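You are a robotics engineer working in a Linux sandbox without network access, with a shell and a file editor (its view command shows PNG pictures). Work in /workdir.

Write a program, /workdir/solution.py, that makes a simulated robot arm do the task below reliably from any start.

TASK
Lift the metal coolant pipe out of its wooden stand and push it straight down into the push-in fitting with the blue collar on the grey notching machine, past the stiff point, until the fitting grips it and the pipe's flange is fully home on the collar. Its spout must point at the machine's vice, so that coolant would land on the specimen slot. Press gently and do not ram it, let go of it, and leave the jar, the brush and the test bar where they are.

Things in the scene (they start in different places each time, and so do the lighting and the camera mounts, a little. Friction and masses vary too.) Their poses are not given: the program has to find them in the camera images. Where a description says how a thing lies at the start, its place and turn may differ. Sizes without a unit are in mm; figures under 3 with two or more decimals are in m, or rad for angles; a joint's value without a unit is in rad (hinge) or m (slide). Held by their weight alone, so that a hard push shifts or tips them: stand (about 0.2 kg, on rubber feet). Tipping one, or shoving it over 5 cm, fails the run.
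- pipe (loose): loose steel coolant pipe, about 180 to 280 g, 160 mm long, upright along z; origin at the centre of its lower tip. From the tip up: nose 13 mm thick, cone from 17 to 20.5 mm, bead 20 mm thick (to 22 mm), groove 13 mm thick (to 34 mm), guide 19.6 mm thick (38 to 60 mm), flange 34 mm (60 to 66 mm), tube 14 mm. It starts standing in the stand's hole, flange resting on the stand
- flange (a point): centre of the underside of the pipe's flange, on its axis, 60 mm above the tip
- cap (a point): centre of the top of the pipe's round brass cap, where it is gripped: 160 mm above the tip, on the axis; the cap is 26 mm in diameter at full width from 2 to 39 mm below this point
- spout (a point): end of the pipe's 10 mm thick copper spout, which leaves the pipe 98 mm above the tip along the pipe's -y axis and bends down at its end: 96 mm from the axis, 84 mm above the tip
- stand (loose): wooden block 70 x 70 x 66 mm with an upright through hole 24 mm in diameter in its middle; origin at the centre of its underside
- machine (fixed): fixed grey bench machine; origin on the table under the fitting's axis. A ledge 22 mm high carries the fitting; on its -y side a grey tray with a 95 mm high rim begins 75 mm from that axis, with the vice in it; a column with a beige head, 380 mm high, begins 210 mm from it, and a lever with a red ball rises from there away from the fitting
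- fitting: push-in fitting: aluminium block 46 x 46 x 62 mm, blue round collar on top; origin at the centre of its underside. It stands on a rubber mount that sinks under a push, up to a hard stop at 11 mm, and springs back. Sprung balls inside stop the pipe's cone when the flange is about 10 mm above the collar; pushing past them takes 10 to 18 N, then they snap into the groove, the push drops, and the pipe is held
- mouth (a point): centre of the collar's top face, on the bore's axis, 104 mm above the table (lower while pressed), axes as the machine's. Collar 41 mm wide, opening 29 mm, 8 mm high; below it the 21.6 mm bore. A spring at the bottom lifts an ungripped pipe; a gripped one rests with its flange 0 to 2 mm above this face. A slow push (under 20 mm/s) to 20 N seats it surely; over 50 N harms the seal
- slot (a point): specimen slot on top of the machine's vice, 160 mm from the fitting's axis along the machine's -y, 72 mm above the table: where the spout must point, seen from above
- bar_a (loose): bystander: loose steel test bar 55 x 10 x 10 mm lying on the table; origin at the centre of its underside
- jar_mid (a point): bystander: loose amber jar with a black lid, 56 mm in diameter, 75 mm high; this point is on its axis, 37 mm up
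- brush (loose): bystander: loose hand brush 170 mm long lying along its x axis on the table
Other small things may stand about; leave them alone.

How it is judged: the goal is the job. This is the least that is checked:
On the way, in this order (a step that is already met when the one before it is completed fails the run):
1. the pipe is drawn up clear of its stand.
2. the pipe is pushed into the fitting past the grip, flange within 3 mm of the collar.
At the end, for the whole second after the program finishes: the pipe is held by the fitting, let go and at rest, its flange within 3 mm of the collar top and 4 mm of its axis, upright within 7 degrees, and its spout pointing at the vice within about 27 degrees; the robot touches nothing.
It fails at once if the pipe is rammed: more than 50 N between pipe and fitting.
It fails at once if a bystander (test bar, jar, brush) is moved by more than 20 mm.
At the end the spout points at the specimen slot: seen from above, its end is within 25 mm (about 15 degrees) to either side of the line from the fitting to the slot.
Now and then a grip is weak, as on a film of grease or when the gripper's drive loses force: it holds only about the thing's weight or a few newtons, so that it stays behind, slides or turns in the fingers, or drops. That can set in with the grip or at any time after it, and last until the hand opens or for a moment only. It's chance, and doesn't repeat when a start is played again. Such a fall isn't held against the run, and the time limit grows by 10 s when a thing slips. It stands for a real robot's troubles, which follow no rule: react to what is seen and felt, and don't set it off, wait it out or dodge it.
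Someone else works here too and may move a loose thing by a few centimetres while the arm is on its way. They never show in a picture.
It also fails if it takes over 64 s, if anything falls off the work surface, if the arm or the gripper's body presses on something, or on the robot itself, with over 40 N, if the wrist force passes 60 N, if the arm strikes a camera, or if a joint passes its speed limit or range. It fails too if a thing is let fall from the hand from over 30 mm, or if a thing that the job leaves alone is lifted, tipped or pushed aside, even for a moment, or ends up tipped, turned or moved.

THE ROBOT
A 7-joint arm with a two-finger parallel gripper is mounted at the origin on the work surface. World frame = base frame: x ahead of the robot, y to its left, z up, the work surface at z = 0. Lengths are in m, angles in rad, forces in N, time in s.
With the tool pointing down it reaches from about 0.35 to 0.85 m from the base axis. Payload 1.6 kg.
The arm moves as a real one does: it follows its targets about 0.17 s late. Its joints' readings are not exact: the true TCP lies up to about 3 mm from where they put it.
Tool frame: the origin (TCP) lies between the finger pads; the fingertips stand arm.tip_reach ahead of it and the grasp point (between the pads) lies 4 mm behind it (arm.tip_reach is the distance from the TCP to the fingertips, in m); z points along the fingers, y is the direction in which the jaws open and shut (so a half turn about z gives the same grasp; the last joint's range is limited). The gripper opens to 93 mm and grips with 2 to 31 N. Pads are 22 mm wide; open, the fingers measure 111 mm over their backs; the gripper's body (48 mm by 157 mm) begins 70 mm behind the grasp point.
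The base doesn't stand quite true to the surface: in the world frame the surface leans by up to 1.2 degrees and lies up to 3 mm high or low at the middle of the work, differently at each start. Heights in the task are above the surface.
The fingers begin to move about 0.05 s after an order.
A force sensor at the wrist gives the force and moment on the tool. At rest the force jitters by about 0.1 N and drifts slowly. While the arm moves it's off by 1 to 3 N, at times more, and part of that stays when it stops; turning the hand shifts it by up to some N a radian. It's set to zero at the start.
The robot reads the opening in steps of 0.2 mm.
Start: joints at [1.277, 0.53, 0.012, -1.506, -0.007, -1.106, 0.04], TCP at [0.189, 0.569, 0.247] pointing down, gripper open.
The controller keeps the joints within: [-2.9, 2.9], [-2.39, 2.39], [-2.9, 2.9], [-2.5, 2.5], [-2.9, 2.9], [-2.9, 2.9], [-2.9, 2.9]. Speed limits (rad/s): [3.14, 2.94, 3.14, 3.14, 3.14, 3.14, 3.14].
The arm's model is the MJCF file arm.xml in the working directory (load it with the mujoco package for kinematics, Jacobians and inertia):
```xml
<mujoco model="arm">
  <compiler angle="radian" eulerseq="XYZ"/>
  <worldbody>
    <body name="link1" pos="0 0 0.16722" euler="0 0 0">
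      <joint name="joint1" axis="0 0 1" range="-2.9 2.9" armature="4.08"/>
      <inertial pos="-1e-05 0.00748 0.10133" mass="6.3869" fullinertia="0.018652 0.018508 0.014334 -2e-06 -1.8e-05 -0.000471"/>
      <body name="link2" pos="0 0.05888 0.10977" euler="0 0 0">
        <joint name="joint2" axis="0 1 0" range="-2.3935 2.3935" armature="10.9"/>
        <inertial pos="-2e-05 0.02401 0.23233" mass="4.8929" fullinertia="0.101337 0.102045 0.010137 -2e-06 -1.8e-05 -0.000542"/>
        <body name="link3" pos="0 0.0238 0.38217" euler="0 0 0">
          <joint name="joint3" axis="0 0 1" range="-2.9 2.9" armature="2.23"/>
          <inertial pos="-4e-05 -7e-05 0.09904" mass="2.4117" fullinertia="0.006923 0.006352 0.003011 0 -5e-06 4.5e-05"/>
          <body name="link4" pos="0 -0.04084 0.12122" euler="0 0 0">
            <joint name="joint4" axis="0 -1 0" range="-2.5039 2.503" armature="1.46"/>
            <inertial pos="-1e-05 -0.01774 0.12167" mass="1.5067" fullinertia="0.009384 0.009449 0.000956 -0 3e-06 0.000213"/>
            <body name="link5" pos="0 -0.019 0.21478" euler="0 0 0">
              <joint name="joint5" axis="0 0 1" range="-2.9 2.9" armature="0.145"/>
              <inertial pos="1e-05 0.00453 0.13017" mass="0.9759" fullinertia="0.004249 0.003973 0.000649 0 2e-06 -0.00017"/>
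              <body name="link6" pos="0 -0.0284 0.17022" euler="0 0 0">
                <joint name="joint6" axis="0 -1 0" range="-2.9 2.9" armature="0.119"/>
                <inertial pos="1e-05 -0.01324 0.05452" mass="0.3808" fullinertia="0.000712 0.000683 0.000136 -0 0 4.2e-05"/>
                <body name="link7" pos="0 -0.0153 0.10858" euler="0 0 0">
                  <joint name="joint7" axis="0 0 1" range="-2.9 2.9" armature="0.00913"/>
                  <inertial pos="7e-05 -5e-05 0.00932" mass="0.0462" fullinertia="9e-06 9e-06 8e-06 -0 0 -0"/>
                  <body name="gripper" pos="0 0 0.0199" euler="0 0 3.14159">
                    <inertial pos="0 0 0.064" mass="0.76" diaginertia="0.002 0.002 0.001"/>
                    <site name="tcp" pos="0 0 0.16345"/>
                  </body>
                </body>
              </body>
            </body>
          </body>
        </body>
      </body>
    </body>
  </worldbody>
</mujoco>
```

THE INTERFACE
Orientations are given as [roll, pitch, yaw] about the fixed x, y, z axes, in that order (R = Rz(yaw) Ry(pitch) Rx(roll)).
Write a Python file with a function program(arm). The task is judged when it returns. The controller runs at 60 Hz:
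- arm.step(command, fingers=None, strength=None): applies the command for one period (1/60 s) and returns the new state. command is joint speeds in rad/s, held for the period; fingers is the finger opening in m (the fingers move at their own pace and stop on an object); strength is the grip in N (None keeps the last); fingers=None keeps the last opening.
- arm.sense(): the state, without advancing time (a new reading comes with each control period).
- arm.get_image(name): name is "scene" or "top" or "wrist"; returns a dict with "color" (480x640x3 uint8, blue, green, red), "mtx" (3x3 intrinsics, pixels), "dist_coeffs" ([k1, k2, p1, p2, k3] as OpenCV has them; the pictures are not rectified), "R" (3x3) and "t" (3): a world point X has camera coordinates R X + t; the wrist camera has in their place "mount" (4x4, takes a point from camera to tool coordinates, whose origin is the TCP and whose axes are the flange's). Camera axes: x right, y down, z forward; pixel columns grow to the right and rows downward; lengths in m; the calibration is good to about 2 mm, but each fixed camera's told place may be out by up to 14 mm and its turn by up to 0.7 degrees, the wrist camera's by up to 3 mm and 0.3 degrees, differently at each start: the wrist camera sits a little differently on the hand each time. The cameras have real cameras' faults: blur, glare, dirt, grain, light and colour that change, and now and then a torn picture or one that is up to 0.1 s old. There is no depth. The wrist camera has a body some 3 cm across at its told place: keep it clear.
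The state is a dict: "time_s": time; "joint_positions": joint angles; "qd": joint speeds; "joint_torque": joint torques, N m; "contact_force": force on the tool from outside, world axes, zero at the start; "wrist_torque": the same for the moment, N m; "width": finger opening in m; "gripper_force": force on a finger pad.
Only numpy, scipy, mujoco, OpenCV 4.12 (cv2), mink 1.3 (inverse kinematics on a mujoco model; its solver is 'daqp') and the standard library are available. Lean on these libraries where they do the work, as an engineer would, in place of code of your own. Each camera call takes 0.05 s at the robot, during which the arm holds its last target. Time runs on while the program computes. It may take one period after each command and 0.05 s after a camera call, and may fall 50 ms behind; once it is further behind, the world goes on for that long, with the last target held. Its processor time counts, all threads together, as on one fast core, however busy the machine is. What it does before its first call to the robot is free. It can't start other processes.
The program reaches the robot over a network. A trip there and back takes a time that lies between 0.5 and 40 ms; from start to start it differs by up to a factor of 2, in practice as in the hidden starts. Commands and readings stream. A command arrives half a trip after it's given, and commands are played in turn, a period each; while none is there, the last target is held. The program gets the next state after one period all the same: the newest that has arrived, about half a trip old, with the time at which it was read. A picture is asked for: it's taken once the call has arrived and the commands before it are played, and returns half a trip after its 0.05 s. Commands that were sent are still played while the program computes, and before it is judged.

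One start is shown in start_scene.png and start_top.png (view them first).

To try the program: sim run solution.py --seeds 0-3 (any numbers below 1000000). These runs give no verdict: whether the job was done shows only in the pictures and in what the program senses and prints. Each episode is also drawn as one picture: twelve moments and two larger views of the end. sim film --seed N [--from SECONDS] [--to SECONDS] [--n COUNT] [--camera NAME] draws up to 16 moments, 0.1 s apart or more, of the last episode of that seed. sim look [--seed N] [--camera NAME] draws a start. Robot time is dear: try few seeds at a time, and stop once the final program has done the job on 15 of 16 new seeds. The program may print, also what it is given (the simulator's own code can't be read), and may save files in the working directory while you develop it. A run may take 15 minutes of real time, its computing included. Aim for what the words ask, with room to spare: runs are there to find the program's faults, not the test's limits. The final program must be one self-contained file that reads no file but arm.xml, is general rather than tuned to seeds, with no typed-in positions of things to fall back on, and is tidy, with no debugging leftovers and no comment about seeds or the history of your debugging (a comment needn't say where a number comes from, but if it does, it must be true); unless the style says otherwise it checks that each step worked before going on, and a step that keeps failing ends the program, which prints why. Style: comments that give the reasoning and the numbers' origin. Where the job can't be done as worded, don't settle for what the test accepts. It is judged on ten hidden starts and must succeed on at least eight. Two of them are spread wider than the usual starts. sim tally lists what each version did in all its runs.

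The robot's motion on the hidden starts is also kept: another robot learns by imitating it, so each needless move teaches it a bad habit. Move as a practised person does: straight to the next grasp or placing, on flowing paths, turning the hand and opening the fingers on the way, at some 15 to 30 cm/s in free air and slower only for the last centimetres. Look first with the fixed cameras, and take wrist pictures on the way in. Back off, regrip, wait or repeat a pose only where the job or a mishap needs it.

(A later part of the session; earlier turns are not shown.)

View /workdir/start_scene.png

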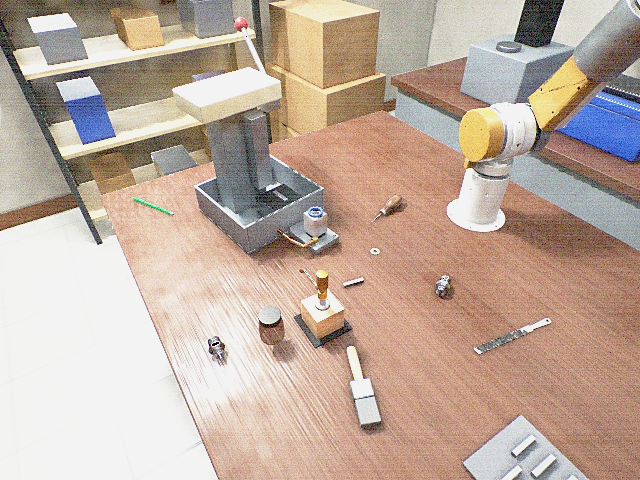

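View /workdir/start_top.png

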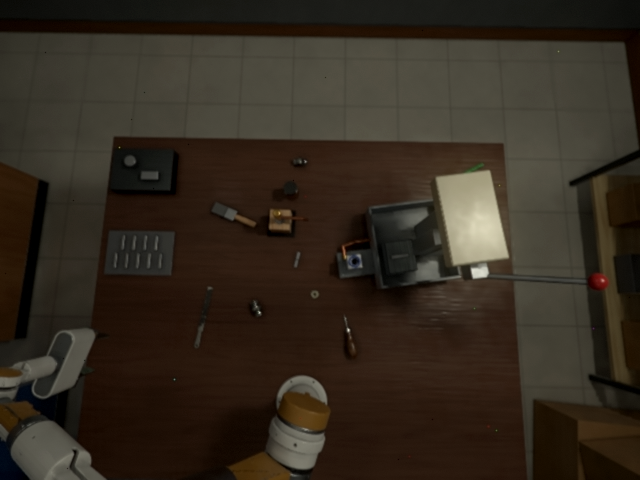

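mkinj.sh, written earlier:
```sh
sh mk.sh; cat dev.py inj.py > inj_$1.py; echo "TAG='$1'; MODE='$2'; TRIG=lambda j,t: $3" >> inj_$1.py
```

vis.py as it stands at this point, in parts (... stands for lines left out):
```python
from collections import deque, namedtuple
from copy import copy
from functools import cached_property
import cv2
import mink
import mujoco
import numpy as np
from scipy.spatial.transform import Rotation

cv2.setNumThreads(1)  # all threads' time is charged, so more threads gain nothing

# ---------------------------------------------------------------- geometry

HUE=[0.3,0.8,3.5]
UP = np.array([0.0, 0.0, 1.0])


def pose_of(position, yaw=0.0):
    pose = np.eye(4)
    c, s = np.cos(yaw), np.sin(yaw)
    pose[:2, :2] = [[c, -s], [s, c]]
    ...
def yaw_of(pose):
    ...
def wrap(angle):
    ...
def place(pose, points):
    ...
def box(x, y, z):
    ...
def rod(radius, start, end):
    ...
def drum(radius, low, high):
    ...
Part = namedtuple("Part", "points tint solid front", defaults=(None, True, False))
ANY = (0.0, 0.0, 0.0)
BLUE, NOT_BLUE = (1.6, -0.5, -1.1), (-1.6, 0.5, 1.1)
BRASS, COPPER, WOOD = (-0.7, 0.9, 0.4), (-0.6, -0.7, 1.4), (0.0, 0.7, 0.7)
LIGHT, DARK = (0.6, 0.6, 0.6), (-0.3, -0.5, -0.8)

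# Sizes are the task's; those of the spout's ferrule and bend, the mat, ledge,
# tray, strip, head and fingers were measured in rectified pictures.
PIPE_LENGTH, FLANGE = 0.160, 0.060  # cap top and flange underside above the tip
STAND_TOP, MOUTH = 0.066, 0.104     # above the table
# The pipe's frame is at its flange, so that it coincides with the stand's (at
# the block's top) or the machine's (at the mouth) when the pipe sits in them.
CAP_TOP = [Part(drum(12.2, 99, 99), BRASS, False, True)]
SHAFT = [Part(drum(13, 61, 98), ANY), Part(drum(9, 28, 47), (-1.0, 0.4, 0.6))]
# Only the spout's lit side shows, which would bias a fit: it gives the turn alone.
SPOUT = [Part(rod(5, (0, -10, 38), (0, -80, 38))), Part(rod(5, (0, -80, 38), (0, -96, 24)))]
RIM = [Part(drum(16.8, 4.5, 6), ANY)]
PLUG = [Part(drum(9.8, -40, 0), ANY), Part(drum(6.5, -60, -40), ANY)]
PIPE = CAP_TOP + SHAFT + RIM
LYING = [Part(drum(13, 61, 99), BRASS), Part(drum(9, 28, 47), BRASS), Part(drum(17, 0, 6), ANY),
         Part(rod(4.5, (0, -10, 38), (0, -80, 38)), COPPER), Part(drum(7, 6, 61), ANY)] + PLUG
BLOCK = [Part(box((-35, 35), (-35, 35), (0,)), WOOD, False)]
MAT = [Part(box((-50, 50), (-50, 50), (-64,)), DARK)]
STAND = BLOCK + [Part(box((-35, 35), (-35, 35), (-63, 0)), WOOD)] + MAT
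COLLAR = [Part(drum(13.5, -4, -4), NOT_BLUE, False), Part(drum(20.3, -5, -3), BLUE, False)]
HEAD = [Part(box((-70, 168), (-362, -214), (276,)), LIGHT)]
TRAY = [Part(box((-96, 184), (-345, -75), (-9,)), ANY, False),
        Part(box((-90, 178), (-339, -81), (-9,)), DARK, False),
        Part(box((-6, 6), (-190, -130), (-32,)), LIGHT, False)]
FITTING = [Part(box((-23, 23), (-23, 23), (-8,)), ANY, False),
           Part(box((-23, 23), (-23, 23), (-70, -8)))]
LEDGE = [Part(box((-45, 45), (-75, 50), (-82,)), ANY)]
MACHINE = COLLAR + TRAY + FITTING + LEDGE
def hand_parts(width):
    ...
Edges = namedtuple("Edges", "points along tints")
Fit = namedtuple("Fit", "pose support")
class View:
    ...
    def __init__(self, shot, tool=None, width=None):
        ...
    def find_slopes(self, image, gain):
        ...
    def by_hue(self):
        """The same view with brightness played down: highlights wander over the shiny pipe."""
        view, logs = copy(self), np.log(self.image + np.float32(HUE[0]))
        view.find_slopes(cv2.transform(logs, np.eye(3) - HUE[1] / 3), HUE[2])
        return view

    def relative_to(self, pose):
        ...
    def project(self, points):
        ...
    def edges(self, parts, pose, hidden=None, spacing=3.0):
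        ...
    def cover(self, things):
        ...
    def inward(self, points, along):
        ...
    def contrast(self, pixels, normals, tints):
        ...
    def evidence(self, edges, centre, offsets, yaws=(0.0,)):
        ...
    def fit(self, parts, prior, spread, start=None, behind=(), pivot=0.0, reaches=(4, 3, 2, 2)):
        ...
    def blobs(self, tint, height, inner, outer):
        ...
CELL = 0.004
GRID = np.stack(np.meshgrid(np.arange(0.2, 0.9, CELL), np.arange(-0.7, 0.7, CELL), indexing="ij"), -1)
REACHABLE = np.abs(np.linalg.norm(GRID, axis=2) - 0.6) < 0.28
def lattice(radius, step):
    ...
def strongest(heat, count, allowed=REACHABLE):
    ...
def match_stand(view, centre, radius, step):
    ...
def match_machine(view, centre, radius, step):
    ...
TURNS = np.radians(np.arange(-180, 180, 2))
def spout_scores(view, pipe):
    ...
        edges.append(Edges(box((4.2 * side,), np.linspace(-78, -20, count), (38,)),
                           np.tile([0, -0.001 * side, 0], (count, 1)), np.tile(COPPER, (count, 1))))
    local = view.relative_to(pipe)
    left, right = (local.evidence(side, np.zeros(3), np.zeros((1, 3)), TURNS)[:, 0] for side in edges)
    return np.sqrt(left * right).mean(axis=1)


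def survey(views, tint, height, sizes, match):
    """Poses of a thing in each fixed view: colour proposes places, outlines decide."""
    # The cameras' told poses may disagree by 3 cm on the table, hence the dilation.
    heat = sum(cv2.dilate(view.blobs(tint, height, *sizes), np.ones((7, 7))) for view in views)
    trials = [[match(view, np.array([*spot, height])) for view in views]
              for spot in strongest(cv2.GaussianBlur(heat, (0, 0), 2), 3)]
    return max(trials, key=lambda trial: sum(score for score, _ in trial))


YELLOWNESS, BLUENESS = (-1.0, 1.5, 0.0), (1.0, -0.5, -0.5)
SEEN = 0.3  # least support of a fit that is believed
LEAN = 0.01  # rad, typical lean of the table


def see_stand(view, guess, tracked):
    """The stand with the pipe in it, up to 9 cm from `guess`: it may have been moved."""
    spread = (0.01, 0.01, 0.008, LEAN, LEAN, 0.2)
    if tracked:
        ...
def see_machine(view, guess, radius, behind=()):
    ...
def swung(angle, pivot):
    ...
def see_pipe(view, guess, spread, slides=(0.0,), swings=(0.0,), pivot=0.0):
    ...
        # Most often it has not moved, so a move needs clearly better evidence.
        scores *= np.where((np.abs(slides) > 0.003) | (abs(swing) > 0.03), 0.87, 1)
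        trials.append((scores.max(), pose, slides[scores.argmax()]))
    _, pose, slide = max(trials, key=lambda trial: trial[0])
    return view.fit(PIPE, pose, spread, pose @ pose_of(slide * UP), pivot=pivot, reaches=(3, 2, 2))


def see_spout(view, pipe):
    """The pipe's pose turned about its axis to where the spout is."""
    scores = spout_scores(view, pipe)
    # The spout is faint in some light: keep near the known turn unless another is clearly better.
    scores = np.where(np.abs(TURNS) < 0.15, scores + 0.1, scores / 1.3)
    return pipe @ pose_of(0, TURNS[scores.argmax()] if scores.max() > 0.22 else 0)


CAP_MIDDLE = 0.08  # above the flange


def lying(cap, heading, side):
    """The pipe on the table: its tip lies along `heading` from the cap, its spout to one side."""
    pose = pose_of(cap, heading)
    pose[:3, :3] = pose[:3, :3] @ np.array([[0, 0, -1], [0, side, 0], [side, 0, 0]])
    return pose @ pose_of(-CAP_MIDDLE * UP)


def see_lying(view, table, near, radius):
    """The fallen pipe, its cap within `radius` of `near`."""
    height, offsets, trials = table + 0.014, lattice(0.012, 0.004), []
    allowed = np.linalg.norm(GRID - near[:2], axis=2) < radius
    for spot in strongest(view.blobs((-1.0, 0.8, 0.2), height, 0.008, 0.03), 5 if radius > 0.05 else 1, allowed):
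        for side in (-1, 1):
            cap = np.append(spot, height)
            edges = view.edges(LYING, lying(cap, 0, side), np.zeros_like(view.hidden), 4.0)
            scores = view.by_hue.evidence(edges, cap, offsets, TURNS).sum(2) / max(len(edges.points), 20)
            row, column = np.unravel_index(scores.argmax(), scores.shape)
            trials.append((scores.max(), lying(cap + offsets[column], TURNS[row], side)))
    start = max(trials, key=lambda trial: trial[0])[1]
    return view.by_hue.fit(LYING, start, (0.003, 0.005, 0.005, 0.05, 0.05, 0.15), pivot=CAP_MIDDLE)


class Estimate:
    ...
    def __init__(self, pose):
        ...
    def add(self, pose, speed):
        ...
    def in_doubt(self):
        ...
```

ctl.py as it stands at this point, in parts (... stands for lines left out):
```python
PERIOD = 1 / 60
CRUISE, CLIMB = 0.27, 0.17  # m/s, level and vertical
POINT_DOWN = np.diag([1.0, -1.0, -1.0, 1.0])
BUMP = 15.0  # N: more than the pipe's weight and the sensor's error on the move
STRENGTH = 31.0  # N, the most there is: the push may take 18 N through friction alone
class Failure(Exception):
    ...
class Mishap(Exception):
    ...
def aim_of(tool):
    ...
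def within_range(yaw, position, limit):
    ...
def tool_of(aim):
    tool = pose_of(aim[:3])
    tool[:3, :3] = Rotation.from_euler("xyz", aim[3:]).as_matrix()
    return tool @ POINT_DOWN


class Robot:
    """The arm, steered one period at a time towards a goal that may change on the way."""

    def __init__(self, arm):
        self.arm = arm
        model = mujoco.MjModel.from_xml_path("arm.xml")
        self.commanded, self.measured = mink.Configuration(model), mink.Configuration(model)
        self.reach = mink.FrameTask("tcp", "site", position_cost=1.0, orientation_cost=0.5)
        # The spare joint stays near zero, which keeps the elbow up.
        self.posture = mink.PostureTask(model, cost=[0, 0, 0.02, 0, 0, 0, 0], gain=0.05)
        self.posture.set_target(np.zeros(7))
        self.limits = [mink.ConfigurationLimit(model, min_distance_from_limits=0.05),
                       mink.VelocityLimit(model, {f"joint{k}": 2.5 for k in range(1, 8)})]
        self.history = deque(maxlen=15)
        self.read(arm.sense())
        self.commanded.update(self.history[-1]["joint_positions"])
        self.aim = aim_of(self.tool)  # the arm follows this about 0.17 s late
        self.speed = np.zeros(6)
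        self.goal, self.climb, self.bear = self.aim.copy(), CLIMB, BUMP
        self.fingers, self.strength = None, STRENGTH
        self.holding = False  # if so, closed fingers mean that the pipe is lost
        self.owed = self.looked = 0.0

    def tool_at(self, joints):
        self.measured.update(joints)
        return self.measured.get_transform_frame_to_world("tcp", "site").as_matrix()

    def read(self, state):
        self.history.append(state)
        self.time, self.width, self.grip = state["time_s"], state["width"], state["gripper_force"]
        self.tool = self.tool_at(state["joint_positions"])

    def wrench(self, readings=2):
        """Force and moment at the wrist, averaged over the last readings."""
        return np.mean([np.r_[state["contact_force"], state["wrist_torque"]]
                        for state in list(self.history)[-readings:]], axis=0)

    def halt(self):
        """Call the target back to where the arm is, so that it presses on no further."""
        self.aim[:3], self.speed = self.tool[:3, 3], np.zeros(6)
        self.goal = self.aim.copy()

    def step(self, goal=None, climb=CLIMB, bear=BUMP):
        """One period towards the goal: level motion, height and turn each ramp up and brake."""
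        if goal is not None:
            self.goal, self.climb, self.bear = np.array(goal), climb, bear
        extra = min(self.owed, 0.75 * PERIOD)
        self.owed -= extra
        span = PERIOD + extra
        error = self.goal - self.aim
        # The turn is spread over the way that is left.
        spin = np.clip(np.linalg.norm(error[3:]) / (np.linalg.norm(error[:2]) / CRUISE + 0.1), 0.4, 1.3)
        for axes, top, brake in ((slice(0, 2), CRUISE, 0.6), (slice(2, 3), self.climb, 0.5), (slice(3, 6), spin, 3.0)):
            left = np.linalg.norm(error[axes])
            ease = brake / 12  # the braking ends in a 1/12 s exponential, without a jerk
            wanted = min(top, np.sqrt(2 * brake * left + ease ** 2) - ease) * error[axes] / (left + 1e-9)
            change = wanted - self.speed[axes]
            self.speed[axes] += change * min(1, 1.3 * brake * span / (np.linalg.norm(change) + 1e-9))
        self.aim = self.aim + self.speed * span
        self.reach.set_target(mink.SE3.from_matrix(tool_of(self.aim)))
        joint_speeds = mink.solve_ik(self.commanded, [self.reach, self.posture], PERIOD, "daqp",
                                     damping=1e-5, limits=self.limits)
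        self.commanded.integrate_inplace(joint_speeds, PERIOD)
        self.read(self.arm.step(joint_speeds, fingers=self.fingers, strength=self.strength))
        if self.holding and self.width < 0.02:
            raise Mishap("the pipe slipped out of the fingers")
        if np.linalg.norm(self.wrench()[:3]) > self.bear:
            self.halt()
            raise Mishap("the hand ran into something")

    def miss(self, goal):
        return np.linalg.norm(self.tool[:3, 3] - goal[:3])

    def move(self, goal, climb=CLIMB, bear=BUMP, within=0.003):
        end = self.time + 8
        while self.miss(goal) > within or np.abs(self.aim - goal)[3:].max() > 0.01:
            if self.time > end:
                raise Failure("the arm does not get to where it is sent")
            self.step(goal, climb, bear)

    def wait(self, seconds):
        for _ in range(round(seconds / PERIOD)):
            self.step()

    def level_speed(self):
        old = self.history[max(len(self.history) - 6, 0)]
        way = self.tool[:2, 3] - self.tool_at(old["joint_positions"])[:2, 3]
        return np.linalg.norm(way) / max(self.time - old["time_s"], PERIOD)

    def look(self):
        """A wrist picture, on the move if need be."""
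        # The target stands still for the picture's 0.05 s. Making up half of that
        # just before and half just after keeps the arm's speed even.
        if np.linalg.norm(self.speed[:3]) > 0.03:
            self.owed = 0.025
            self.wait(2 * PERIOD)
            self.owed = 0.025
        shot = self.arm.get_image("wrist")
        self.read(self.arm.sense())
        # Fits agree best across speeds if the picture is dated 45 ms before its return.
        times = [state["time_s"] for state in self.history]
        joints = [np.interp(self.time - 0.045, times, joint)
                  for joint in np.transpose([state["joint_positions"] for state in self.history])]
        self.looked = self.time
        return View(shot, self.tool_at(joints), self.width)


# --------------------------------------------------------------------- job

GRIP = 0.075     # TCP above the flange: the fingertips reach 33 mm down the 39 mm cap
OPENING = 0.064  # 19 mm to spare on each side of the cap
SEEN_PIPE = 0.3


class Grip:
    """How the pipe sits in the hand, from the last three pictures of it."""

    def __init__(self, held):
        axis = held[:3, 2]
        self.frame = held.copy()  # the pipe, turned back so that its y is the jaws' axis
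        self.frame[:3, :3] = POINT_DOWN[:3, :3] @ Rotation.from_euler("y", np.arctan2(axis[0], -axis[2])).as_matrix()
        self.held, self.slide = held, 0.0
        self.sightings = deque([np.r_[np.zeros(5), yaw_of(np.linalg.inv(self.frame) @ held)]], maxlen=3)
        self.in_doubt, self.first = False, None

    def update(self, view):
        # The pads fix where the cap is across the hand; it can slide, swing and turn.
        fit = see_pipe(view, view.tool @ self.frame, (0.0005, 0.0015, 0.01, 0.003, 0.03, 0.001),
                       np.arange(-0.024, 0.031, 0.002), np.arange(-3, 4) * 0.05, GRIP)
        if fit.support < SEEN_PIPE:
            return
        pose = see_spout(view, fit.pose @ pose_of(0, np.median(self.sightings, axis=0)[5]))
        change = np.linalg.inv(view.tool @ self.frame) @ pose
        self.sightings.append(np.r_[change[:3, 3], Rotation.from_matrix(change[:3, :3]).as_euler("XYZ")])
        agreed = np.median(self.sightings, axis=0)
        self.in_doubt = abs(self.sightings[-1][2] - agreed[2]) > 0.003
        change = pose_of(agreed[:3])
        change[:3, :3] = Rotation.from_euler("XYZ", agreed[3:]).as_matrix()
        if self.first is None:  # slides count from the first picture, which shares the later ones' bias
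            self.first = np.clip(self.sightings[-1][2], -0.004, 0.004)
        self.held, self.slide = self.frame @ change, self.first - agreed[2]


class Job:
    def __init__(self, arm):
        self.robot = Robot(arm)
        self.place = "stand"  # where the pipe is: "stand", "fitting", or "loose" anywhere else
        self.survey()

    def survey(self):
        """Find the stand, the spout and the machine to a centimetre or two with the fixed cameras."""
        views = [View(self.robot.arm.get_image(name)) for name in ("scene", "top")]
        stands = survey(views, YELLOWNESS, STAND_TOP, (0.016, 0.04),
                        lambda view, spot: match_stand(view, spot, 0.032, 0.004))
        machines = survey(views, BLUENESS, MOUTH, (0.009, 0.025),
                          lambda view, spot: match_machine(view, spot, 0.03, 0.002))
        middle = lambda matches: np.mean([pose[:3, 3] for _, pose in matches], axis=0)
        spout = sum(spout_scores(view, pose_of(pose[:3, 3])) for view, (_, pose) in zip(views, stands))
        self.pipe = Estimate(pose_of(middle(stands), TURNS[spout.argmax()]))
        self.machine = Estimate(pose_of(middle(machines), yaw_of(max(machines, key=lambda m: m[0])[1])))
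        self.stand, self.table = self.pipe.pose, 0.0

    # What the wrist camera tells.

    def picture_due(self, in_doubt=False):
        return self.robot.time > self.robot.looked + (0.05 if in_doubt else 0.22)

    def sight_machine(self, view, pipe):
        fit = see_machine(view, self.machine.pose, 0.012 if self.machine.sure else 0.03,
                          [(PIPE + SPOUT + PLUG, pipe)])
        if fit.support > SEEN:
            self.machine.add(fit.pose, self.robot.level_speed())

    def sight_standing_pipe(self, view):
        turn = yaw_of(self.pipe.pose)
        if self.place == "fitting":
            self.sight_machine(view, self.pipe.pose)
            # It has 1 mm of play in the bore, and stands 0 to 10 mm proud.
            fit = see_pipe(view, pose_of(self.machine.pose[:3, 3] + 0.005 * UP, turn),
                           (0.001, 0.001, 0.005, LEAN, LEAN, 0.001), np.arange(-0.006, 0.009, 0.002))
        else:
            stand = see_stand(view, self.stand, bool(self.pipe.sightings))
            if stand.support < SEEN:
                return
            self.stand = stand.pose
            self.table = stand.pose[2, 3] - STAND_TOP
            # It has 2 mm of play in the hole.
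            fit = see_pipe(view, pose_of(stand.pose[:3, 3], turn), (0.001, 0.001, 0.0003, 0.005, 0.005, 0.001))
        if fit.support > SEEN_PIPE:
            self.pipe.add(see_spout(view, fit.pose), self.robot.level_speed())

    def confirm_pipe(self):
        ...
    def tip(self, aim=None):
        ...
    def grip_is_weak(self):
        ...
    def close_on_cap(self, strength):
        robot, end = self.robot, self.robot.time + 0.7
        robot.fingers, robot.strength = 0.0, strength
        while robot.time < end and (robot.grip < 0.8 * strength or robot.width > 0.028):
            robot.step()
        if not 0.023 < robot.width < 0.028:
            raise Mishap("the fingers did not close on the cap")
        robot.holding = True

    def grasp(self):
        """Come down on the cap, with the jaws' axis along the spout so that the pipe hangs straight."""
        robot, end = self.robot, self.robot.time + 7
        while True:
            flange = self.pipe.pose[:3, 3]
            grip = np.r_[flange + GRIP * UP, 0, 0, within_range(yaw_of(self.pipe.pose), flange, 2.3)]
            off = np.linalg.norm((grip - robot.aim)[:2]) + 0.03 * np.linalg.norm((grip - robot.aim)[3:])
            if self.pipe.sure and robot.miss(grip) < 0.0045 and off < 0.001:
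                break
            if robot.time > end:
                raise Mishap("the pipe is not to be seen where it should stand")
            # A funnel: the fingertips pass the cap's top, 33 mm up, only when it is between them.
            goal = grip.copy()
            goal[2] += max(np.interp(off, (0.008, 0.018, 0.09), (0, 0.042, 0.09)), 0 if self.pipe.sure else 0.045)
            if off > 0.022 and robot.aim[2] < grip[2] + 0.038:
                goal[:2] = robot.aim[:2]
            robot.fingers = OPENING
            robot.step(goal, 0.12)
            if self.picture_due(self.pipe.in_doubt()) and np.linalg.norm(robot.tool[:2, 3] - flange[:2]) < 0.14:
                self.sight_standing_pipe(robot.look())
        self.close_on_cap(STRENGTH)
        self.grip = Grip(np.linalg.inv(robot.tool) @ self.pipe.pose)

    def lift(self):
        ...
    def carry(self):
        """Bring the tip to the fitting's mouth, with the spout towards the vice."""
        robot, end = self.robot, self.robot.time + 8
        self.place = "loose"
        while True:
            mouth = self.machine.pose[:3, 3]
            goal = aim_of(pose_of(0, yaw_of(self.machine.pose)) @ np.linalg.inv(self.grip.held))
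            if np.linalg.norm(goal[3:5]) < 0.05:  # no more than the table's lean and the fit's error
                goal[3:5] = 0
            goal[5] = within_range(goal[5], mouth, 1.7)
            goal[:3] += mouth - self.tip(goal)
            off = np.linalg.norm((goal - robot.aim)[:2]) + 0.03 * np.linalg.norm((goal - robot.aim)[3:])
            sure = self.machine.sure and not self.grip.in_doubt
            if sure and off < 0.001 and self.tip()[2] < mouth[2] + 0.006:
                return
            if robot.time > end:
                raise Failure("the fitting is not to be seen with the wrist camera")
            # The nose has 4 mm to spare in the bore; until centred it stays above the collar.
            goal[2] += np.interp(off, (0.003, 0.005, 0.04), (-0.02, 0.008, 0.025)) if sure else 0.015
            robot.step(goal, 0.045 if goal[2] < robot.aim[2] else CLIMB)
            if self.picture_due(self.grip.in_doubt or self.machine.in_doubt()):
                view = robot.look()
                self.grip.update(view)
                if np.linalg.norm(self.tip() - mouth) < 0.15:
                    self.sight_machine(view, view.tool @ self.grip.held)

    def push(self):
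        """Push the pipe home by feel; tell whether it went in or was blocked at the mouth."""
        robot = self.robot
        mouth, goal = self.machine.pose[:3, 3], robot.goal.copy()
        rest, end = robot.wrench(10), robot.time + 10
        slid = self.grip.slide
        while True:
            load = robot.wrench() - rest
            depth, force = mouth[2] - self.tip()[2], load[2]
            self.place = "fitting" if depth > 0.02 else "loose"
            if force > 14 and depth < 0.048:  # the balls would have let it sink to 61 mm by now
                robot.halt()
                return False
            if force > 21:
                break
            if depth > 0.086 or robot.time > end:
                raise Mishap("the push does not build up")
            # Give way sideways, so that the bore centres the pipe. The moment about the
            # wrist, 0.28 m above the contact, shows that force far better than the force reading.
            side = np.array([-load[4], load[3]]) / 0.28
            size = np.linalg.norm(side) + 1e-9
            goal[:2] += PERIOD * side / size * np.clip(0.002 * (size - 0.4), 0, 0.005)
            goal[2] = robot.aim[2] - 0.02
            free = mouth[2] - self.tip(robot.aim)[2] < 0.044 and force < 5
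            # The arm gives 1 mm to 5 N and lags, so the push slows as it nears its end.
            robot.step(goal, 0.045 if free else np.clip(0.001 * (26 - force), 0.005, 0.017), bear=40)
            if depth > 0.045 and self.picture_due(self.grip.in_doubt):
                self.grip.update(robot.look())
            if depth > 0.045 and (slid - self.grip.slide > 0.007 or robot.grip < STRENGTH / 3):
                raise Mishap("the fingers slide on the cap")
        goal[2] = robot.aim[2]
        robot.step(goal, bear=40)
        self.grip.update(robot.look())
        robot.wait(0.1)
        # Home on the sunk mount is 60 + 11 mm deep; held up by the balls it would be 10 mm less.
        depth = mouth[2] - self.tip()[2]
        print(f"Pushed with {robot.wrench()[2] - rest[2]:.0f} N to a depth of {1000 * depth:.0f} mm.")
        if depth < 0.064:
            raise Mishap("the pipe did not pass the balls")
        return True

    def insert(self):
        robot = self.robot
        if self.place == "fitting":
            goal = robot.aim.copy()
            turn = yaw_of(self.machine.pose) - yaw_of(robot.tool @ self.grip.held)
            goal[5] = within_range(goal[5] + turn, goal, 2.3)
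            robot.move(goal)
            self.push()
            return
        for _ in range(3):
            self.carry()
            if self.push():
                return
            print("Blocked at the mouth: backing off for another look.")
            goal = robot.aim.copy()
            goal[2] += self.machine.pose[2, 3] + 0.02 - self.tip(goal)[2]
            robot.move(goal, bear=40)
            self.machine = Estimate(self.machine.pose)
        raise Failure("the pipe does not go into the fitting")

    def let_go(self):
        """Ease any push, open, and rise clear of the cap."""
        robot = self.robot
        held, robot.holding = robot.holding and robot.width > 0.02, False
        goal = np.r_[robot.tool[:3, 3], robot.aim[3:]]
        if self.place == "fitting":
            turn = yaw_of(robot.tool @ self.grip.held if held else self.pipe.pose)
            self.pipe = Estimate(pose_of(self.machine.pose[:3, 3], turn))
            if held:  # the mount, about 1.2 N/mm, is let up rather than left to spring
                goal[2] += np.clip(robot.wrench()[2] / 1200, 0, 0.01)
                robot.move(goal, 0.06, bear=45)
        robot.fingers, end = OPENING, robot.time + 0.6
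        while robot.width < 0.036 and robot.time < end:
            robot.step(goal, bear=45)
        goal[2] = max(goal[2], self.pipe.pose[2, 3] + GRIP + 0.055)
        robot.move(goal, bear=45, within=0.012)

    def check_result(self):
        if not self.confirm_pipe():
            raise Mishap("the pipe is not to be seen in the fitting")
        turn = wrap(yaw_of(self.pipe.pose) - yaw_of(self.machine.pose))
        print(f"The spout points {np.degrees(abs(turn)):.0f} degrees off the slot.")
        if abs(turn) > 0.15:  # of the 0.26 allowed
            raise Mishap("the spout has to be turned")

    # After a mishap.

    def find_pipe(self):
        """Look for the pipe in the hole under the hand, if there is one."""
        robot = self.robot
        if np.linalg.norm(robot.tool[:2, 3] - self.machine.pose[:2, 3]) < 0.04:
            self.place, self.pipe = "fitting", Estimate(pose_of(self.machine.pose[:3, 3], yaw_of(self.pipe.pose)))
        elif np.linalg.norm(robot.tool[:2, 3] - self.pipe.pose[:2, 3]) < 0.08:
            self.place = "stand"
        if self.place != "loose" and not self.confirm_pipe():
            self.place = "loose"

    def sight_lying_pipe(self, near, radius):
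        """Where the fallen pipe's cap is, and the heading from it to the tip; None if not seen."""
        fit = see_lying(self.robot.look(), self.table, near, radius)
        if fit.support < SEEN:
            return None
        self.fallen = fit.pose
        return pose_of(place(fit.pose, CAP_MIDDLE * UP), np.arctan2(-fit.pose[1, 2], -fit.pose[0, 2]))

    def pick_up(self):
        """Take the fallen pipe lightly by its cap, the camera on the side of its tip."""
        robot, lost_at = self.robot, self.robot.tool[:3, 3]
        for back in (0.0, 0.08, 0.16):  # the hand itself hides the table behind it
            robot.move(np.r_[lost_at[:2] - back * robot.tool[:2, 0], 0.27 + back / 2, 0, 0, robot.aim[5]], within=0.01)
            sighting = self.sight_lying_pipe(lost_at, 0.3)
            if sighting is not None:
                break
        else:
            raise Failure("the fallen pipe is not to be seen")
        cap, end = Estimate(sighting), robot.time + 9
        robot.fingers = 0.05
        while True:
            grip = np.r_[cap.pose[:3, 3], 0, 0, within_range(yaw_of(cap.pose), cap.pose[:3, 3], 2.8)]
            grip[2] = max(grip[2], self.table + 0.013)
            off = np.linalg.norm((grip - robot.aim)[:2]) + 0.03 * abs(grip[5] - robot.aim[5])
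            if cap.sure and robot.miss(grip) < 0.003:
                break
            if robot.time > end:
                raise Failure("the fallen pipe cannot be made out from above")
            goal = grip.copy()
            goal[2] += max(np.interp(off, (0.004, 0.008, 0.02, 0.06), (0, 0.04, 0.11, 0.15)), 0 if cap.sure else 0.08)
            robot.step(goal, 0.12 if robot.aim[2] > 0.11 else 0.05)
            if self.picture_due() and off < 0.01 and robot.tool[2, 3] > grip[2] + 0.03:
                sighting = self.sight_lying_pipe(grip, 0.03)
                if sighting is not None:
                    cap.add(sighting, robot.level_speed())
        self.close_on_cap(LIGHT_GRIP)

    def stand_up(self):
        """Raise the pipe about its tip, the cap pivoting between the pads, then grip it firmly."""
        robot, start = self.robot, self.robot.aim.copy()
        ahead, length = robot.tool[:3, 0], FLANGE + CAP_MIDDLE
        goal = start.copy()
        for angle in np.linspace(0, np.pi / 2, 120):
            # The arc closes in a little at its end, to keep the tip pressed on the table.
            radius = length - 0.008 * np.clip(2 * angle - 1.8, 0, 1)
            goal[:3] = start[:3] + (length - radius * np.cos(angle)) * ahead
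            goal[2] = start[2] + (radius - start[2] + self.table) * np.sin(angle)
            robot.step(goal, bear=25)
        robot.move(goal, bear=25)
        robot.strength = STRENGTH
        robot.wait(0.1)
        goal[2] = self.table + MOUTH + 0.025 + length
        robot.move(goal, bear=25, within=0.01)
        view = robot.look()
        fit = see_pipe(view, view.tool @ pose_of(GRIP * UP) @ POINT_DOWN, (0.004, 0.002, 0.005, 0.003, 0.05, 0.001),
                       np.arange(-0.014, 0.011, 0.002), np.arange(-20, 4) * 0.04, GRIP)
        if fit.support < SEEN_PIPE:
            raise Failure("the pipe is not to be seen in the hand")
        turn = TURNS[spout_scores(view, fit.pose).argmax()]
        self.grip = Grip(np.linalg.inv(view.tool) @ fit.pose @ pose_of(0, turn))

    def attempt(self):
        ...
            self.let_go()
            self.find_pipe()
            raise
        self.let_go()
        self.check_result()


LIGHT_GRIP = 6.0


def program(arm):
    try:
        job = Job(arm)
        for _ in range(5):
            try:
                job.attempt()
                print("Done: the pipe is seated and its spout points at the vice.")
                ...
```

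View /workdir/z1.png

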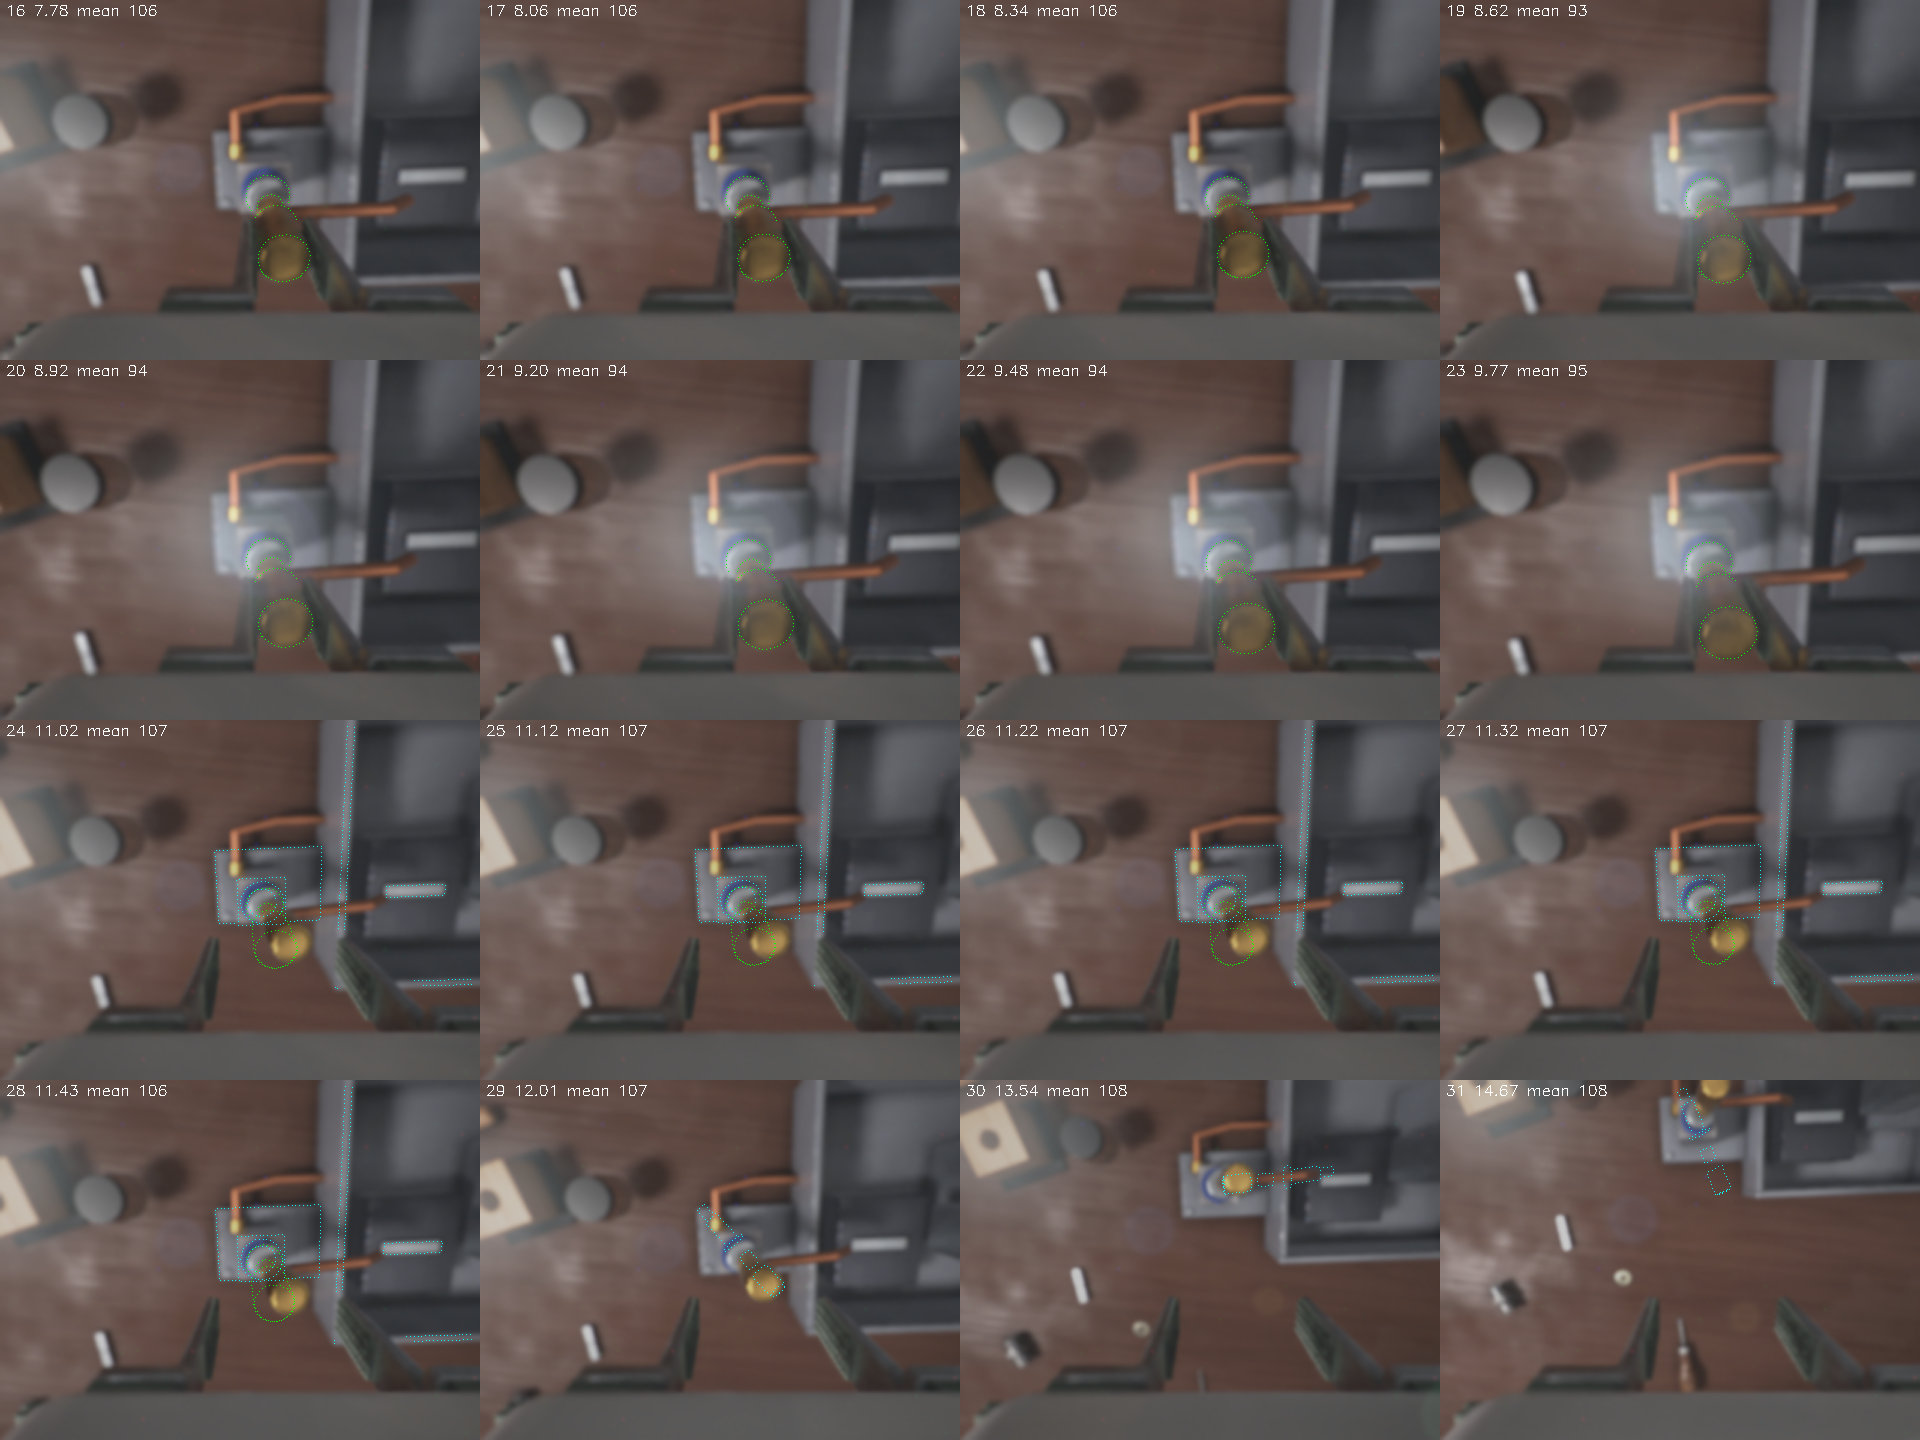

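```bash
cd /workdir; python - <<'E'
s=open('vis.py').read()
def rep(a,b,c=1):
    global s
    assert a in s,a
    s=s.replace(a,b)
rep("HUE=[0.3,0.8,3.5]\n","")
rep("np.float32(HUE[0])","np.float32(0.3)"); rep("np.eye(3) - HUE[1] / 3), HUE[2])","np.eye(3) - 0.8 / 3), 3.5)")
rep("def see_spout(",'''def see_pipe_in_fitting(view, mouth):
    """The pipe in the bore: upright if seated, else up to 10 mm proud and leaning some 5 degrees."""
    bead = -0.04  # it leans about its bead, this far below the flange
    guess, offsets = pose_of(mouth + 0.004 * UP), lattice(0.016, 0.001)
    evidence = view.by_hue.evidence(view.edges(CAP_TOP, guess, spacing=2.0), mouth, offsets)
    lean = Rotation.from_rotvec(np.cross(UP, offsets[evidence.sum(2).argmax()]) / (CAP_HEIGHT - bead))
    guess[:3, :3] = lean.as_matrix()
    guess[:3, 3] += bead * (UP - guess[:3, 2])
    return view.by_hue.fit(PIPE, guess, (0.0007, 0.0007, 0.003, 0.03, 0.03, 0.001), pivot=bead, reaches=(3, 2, 2))


def see_spout(''')
rep("PIPE_LENGTH, FLANGE = 0.160, 0.060  # cap top and flange underside above the tip\nSTAND_TOP, MOUTH = 0.066, 0.104     # above the table\n",
"FLANGE = 0.060                      # the flange's underside above the tip\nCAP_HEIGHT, CAP_MIDDLE = 0.1, 0.08  # above the flange\nSTAND_TOP, MOUTH = 0.066, 0.104     # above the table\n")
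rep("CAP_MIDDLE = 0.08  # above the flange\n\n\n","")
rep("def see_lying(view, table, near, radius):\n    \"\"\"The fallen pipe, its cap within `radius` of `near`.\"\"\"","def find_lying(view, table, near):\n    \"\"\"The likeliest pose of the fallen pipe, with its cap within 30 cm of `near`.\"\"\"")
rep("axis=2) < radius\n    for spot in strongest(view.blobs((-1.0, 0.8, 0.2), height, 0.008, 0.03), 5 if radius > 0.05 else 1, allowed):","axis=2) < 0.3\n    for spot in strongest(view.blobs((-1.0, 0.8, 0.2), height, 0.008, 0.03), 5, allowed & REACHABLE):")
rep('''    start = max(trials, key=lambda trial: trial[0])[1]
    return view.by_hue.fit(LYING, start, (0.003, 0.005, 0.005, 0.05, 0.05, 0.15), pivot=CAP_MIDDLE)
''','''    return max(trials, key=lambda trial: trial[0])[1]


def see_lying(view, guess):
    return view.by_hue.fit(LYING, guess, (0.002, 0.006, 0.006, 0.05, 0.03, 0.1), pivot=CAP_MIDDLE,
                           reaches=(6, 4, 3, 2, 2))
''')
rep('''def survey(views, tint, height, sizes, match):
    """Poses of a thing in each fixed view: colour proposes places, outlines decide."""''','''def survey(views, tint, height, sizes, match):
    """A thing's total score and its pose in each fixed view: colour proposes places, outlines decide."""''')
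rep("    return max(trials, key=lambda trial: sum(score for score, _ in trial))\n","""    return max(((sum(score for score, _ in trial), [pose for _, pose in trial]) for trial in trials),
               key=lambda trial: trial[0])
""")
rep("SEEN = 0.3  # least support of a fit that is believed\n","")
open('vis.py','w').write(s)

s=open('ctl.py').read()
rep("SEEN_PIPE = 0.3\n","""LIGHT_GRIP = 6.0  # N: carries the pipe, yet lets it pivot
# Least support of a fit that is believed. True fits gave over 0.4 (the machine over
# 0.55), and fits to a place without the thing 0.1 to 0.25.
SEEN, MACHINE_SEEN = 0.3, 0.45
""")
s=s.replace("SEEN_PIPE","SEEN"); rep("LIGHT_GRIP = 6.0\n\n\n","")
rep("        if fit.support > SEEN:\n            self.machine.add","        if fit.support > MACHINE_SEEN:\n            self.machine.add")
rep('''"loose" anywhere else
''','''"loose" anywhere else
        self.seated = False
''')
a=s.index("        views = [View(self.robot.arm");b=s.index("    # What the wrist camera tells")
s=s[:a]+'''        for _ in range(3):
            views = [View(self.robot.arm.get_image(name)) for name in ("scene", "top")]
            stand_score, stands = survey(views, YELLOWNESS, STAND_TOP, (0.016, 0.04),
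                                         lambda view, spot: match_stand(view, spot, 0.032, 0.004))
            machine_score, machines = survey(views, BLUENESS, MOUTH, (0.009, 0.025),
                                             lambda view, spot: match_machine(view, spot, 0.03, 0.002))
            # True matches scored over 70 and 140, other places up to 50 and 95.
            if stand_score > 52 and machine_score > 100:
                break
        else:
            raise Failure("the stand and the machine are not to be seen with the fixed cameras")
        spout = sum(spout_scores(view, pose_of(pose[:3, 3])) for view, pose in zip(views, stands))
        self.pipe = Estimate(pose_of(np.mean(stands, axis=0)[:3, 3], TURNS[spout.argmax()]))
        machine = np.mean(machines, axis=0)
        self.machine = Estimate(pose_of(machine[:3, 3], yaw_of(machine)))
        self.stand, self.table = self.pipe.pose, 0.0

'''+s[b:]
a=s.index("            # It has 1 mm of play in the bore");b=s.index("        else:\n            stand = see_stand")
s=s[:a]+"            fit = see_pipe_in_fitting(view, self.machine.pose[:3, 3])\n"+s[b:]
rep('''            self.pipe.add(see_spout(view, fit.pose), self.robot.level_speed())
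''','''            pose = see_spout(view, fit.pose @ pose_of(0, turn - yaw_of(fit.pose)))
            # Should it lean, what is kept is an upright pipe with the same place to grip.
            self.pipe.add(pose_of(place(pose, GRIP * UP) - GRIP * UP, yaw_of(pose)), self.robot.level_speed())
''')
rep("see_pipe(view, pose_of(stand.pose[:3, 3], turn), (","see_pipe(view, pose_of(stand.pose[:3, 3]), (")
rep('''            robot.step()
        if not 0.023''','''            robot.step(robot.goal, bear=25)
        if not 0.023''')
rep('''            flange = self.pipe.pose[:3, 3]
            grip = np.r_[flange + GRIP * UP, 0, 0, within_range(yaw_of(self.pipe.pose), flange, 2.3)]
''','''            flange = self.pipe.pose[:3, 3].copy()
            yaw = within_range(yaw_of(self.pipe.pose), flange, 2.3)
            if self.place == "fitting":  # jaws centred on the bore set a leaning pipe upright
                jaws = pose_of(0, yaw)[:3, 1]
                flange += jaws * (jaws @ (self.machine.pose[:3, 3] - flange))
            grip = np.r_[flange + GRIP * UP, 0, 0, yaw]
''')
rep("self.grip = Grip(np.linalg.inv(robot.tool) @ self.pipe.pose)","self.grip = Grip(np.linalg.inv(robot.tool) @ pose_of(flange, yaw_of(self.pipe.pose)))")
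rep('''        self.place = "loose"
        while True:
            mouth''','''        self.place, turn_later = "loose", False
        while True:
            mouth''')
rep('''            goal[5] = within_range(goal[5], mouth, 1.7)
''','''            # The hand keeps side-on to the column; a spout far astray is turned once in the fitting.
            turn_later = turn_later or abs(wrap(goal[5] - yaw_of(self.machine.pose))) > 1.0
            if turn_later:
                goal[5] = yaw_of(self.machine.pose)
''')
rep('raise Failure("the fitting is not to be seen with the wrist camera")','raise Failure("the pipe cannot be lined up with the fitting")')
rep("        slid = self.grip.slide\n","        slid, peak, snapped = self.grip.slide, 0.0, False\n")
rep("            if force > 21:\n","            peak = max(peak, force)\n            snapped = snapped or (depth > 0.05 and peak > 8 and force < peak - 4)\n            if force > 21:\n")
rep('''        # Home on the sunk mount is 60 + 11 mm deep; held up by the balls it would be 10 mm less.
''','''        # Home on the sunk mount is 60 + 11 mm deep; held up by the balls it would be 10 mm less.
        # A felt snap makes up for some error in that depth.
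''')
rep('''to a depth of {1000 * depth:.0f} mm.")
        if depth < 0.064:
            raise Mishap("the pipe did not pass the balls")
''','''to a depth of {1000 * depth:.0f} mm;",
              "felt the snap." if snapped else "felt no snap.")
        if depth < (0.062 if snapped else 0.066):
            raise Mishap("the pipe did not pass the balls")
        self.seated = True
''')
rep('''            robot.move(goal)
            self.push()
            return
''','''            goal[:2] += (self.machine.pose[:3, 3] - self.tip(goal))[:2]
            robot.move(goal, within=0.002)
            if not (self.seated or self.push()):
                raise Mishap("the pipe is jammed in the fitting")
            return
''')
rep('''    def let_go(self):
        """Ease any push, open, and rise clear of the cap."""''','''    def let_go(self):
        """Ease any push and open the fingers."""''')
rep("        goal = np.r_[robot.tool[:3, 3], robot.aim[3:]]\n","        goal = np.r_[robot.tool[:3, 3], robot.aim[3:]] if held else robot.aim + 0.15 * robot.speed\n")
rep('''        goal[2] = max(goal[2], self.pipe.pose[2, 3] + GRIP + 0.055)
        robot.move(goal, bear=45, within=0.012)

    def check_result(self):
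        if not self.confirm_pipe():
            raise Mishap("the pipe is not to be seen in the fitting")
''','''
    def check_result(self):
        """Rise clear of the cap and look at the spout."""
        goal = self.robot.goal.copy()
        goal[2] = self.pipe.pose[2, 3] + GRIP + 0.055
        self.robot.move(goal, within=0.012)
        if not self.confirm_pipe():
            raise Failure("the pipe felt seated, but cannot be made out in the fitting")
''')
rep('''        robot = self.robot
        if np.linalg.norm(robot.tool[:2, 3] - self.machine.pose[:2, 3]) < 0.04:''','''        robot = self.robot
        robot.move(robot.goal, bear=45)
        if np.linalg.norm(robot.tool[:2, 3] - self.machine.pose[:2, 3]) < 0.04:''')
rep('''        if self.place != "loose" and not self.confirm_pipe():''','''        if self.place != "loose" and not (self.confirm_pipe() or self.seated):''')
a=s.index("    def sight_lying_pipe");b=s.index("        robot.fingers = 0.05")
s=s[:a]+'''    def pick_up(self):
        """Take the fallen pipe lightly by its cap, the camera on the side of its tip."""
        robot, lost_at = self.robot, self.robot.tool[:3, 3]
        for back in (0.0, 0.08, 0.16):  # the hand itself hides the table behind it
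            robot.move(np.r_[lost_at[:2] - back * robot.tool[:2, 0], 0.27 + back / 2, 0, 0, robot.aim[5]])
            robot.wait(0.3)  # for the pipe to come to rest
            view = robot.look()
            fallen = see_lying(view, find_lying(view, self.table, lost_at))
            if fallen.support > SEEN:
                break
        else:
            raise Failure("the fallen pipe is not to be seen lying on the table")

        def cap_of(pose):
            return pose_of(place(pose, CAP_MIDDLE * UP), np.arctan2(-pose[1, 2], -pose[0, 2]))

        cap, end = Estimate(cap_of(fallen.pose)), robot.time + 10
'''+s[b:]
a=s.index("            if self.picture_due() and off < 0.01");b=s.index("        self.close_on_cap(LIGHT_GRIP)")
s=s[:a]+'''            if self.picture_due() and off < 0.02 and robot.tool[2, 3] > grip[2] + 0.055:
                fit = see_lying(robot.look(), fallen.pose)
                if fit.support > SEEN:
                    fallen = fit
                    cap.add(cap_of(fit.pose), robot.level_speed())
'''+s[b:]
rep('''            # The arc closes in a little at its end, to keep the tip pressed on the table.
            radius = length - 0.008 * np.clip(2 * angle - 1.8, 0, 1)
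            goal[:3] = start[:3] + (length - radius * np.cos(angle)) * ahead
            goal[2] = start[2] + (radius - start[2] + self.table) * np.sin(angle)
''','''            goal[:3] = start[:3] + length * (1 - np.cos(angle)) * ahead
            goal[2] = start[2] + (self.table + length - 0.008 - start[2]) * np.sin(angle)
''')
rep('''        """Raise the pipe about its tip, the cap pivoting between the pads, then grip it firmly."""''','''        """Raise the pipe about its tip, the cap pivoting between the pads, then grip it firmly.

        The pads' friction leaves it some 25 degrees aslant; the hand tilts to make up for that.
        """''')
open('ctl.py','w').write(s)
E
sh mkinj.sh a grease "PHASE[0]=='push'"; sh mkinj.sh b drop "PHASE[0]=='carry' and t>PHASE[1]+0.8"
sim run inj_a.py --seeds 9 | grep -v "^  printed"; sim run inj_b.py --seeds 10,12,13 | grep -v "^  printed"
```

```text
seed 9: ran (15.04 s, 0.17 s of it while the program computed)
  peaks (forces smoothed over 0.04 s; joint_speed as a share of its limit): {'wrist_N': 24.4, 'joint_speed': 0.29}
    fault on 6.2
    Mishap: the fingers slide on the cap; the pipe's place is now: fitting.
    Pushed with 24 N to a depth of 74 mm; felt the snap.
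    The spout points 1 degrees off the slot.
    Done: the pipe is seated and its spout points at the vice.
    survey@0.0 grasp@0.0 lift@3.7 carry@4.4 push@6.2 let_go@8.9 find_pipe@9.4 grasp@9.7 push@10.2 let_go@12.1 check_result@12.8
    rec 18239a
seed 9 drawn, picture: /workdir/pics/film_35_9.png
1 run
seed 10: ran (22.57 s, 0.99 s of it while the program computed)
  peaks (forces smoothed over 0.04 s; joint_speed as a share of its limit): {'wrist_N': 7.56, 'joint_speed': 0.45}
    fault on 4.4583
    Mishap: the pipe slipped out of the fingers; the pipe's place is now: loose.
    Mishap: the pipe slipped out of the fingers; the pipe's place is now: loose.
    Stopped: the pipe is not to be seen in the hand.
    survey@0.0 grasp@0.0 lift@3.0 carry@3.6 let_go@4.8 find_pipe@5.0 pick_up@5.2 stand_up@10.6 let_go@10.9 find_pipe@11.1 pick_up@11.3 stand_up@17.4
    rec 03175b
seed 12: ran (11.68 s, 0.55 s of it while the program computed)
  peaks (forces smoothed over 0.04 s; joint_speed as a share of its limit): {'wrist_N': 28.3, 'joint_speed': 0.56}
    fault on 5.15
    Mishap: the pipe slipped out of the fingers; the pipe's place is now: loose.
    Mishap: the hand ran into something; the pipe's place is now: loose.
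    Mishap: the hand ran into something; the pipe's place is now: loose.
    Mishap: the hand ran into something; the pipe's place is now: loose.
    Mishap: the hand ran into something; the pipe's place is now: loose.
    Stopped: too many mishaps.
    survey@0.0 grasp@0.0 lift@3.6 carry@4.3 let_go@5.5 find_pipe@5.7 pick_up@6.5 let_go@10.2 find_pipe@10.2 pick_up@10.2 let_go@10.2 find_pipe@10.2 pick_up@10.2 let_go@10.2 find_pipe@10.2 pick_up@10.2 let_go@10.2 find_pipe@10.2
    rec 74610b
seed 13: ran (12.25 s, 0.66 s of it while the program computed)
  peaks (forces smoothed over 0.04 s; joint_speed as a share of its limit): {'wrist_N': 22.38, 'joint_speed': 0.51}
    fault on 5.075
    Mishap: the pipe slipped out of the fingers; the pipe's place is now: loose.
    Mishap: the hand ran into something; the pipe's place is now: loose.
    Mishap: the hand ran into something; the pipe's place is now: loose.
    Mishap: the hand ran into something; the pipe's place is now: loose.
    Mishap: the hand ran into something; the pipe's place is now: loose.
    Stopped: too many mishaps.
    survey@0.0 grasp@0.0 lift@3.6 carry@4.3 let_go@5.5 find_pipe@5.7 pick_up@6.2 let_go@10.8 find_pipe@10.8 pick_up@10.8 let_go@10.8 find_pipe@10.8 pick_up@10.8 let_go@10.8 find_pipe@10.8 pick_up@10.8 let_go@10.8 find_pipe@10.8
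    rec 60906b
seed 10 drawn, picture: /workdir/pics/film_38_10.png
seed 12 drawn, picture: /workdir/pics/film_38_12.png
seed 13 drawn, picture: /workdir/pics/film_38_13.png
3 run
```

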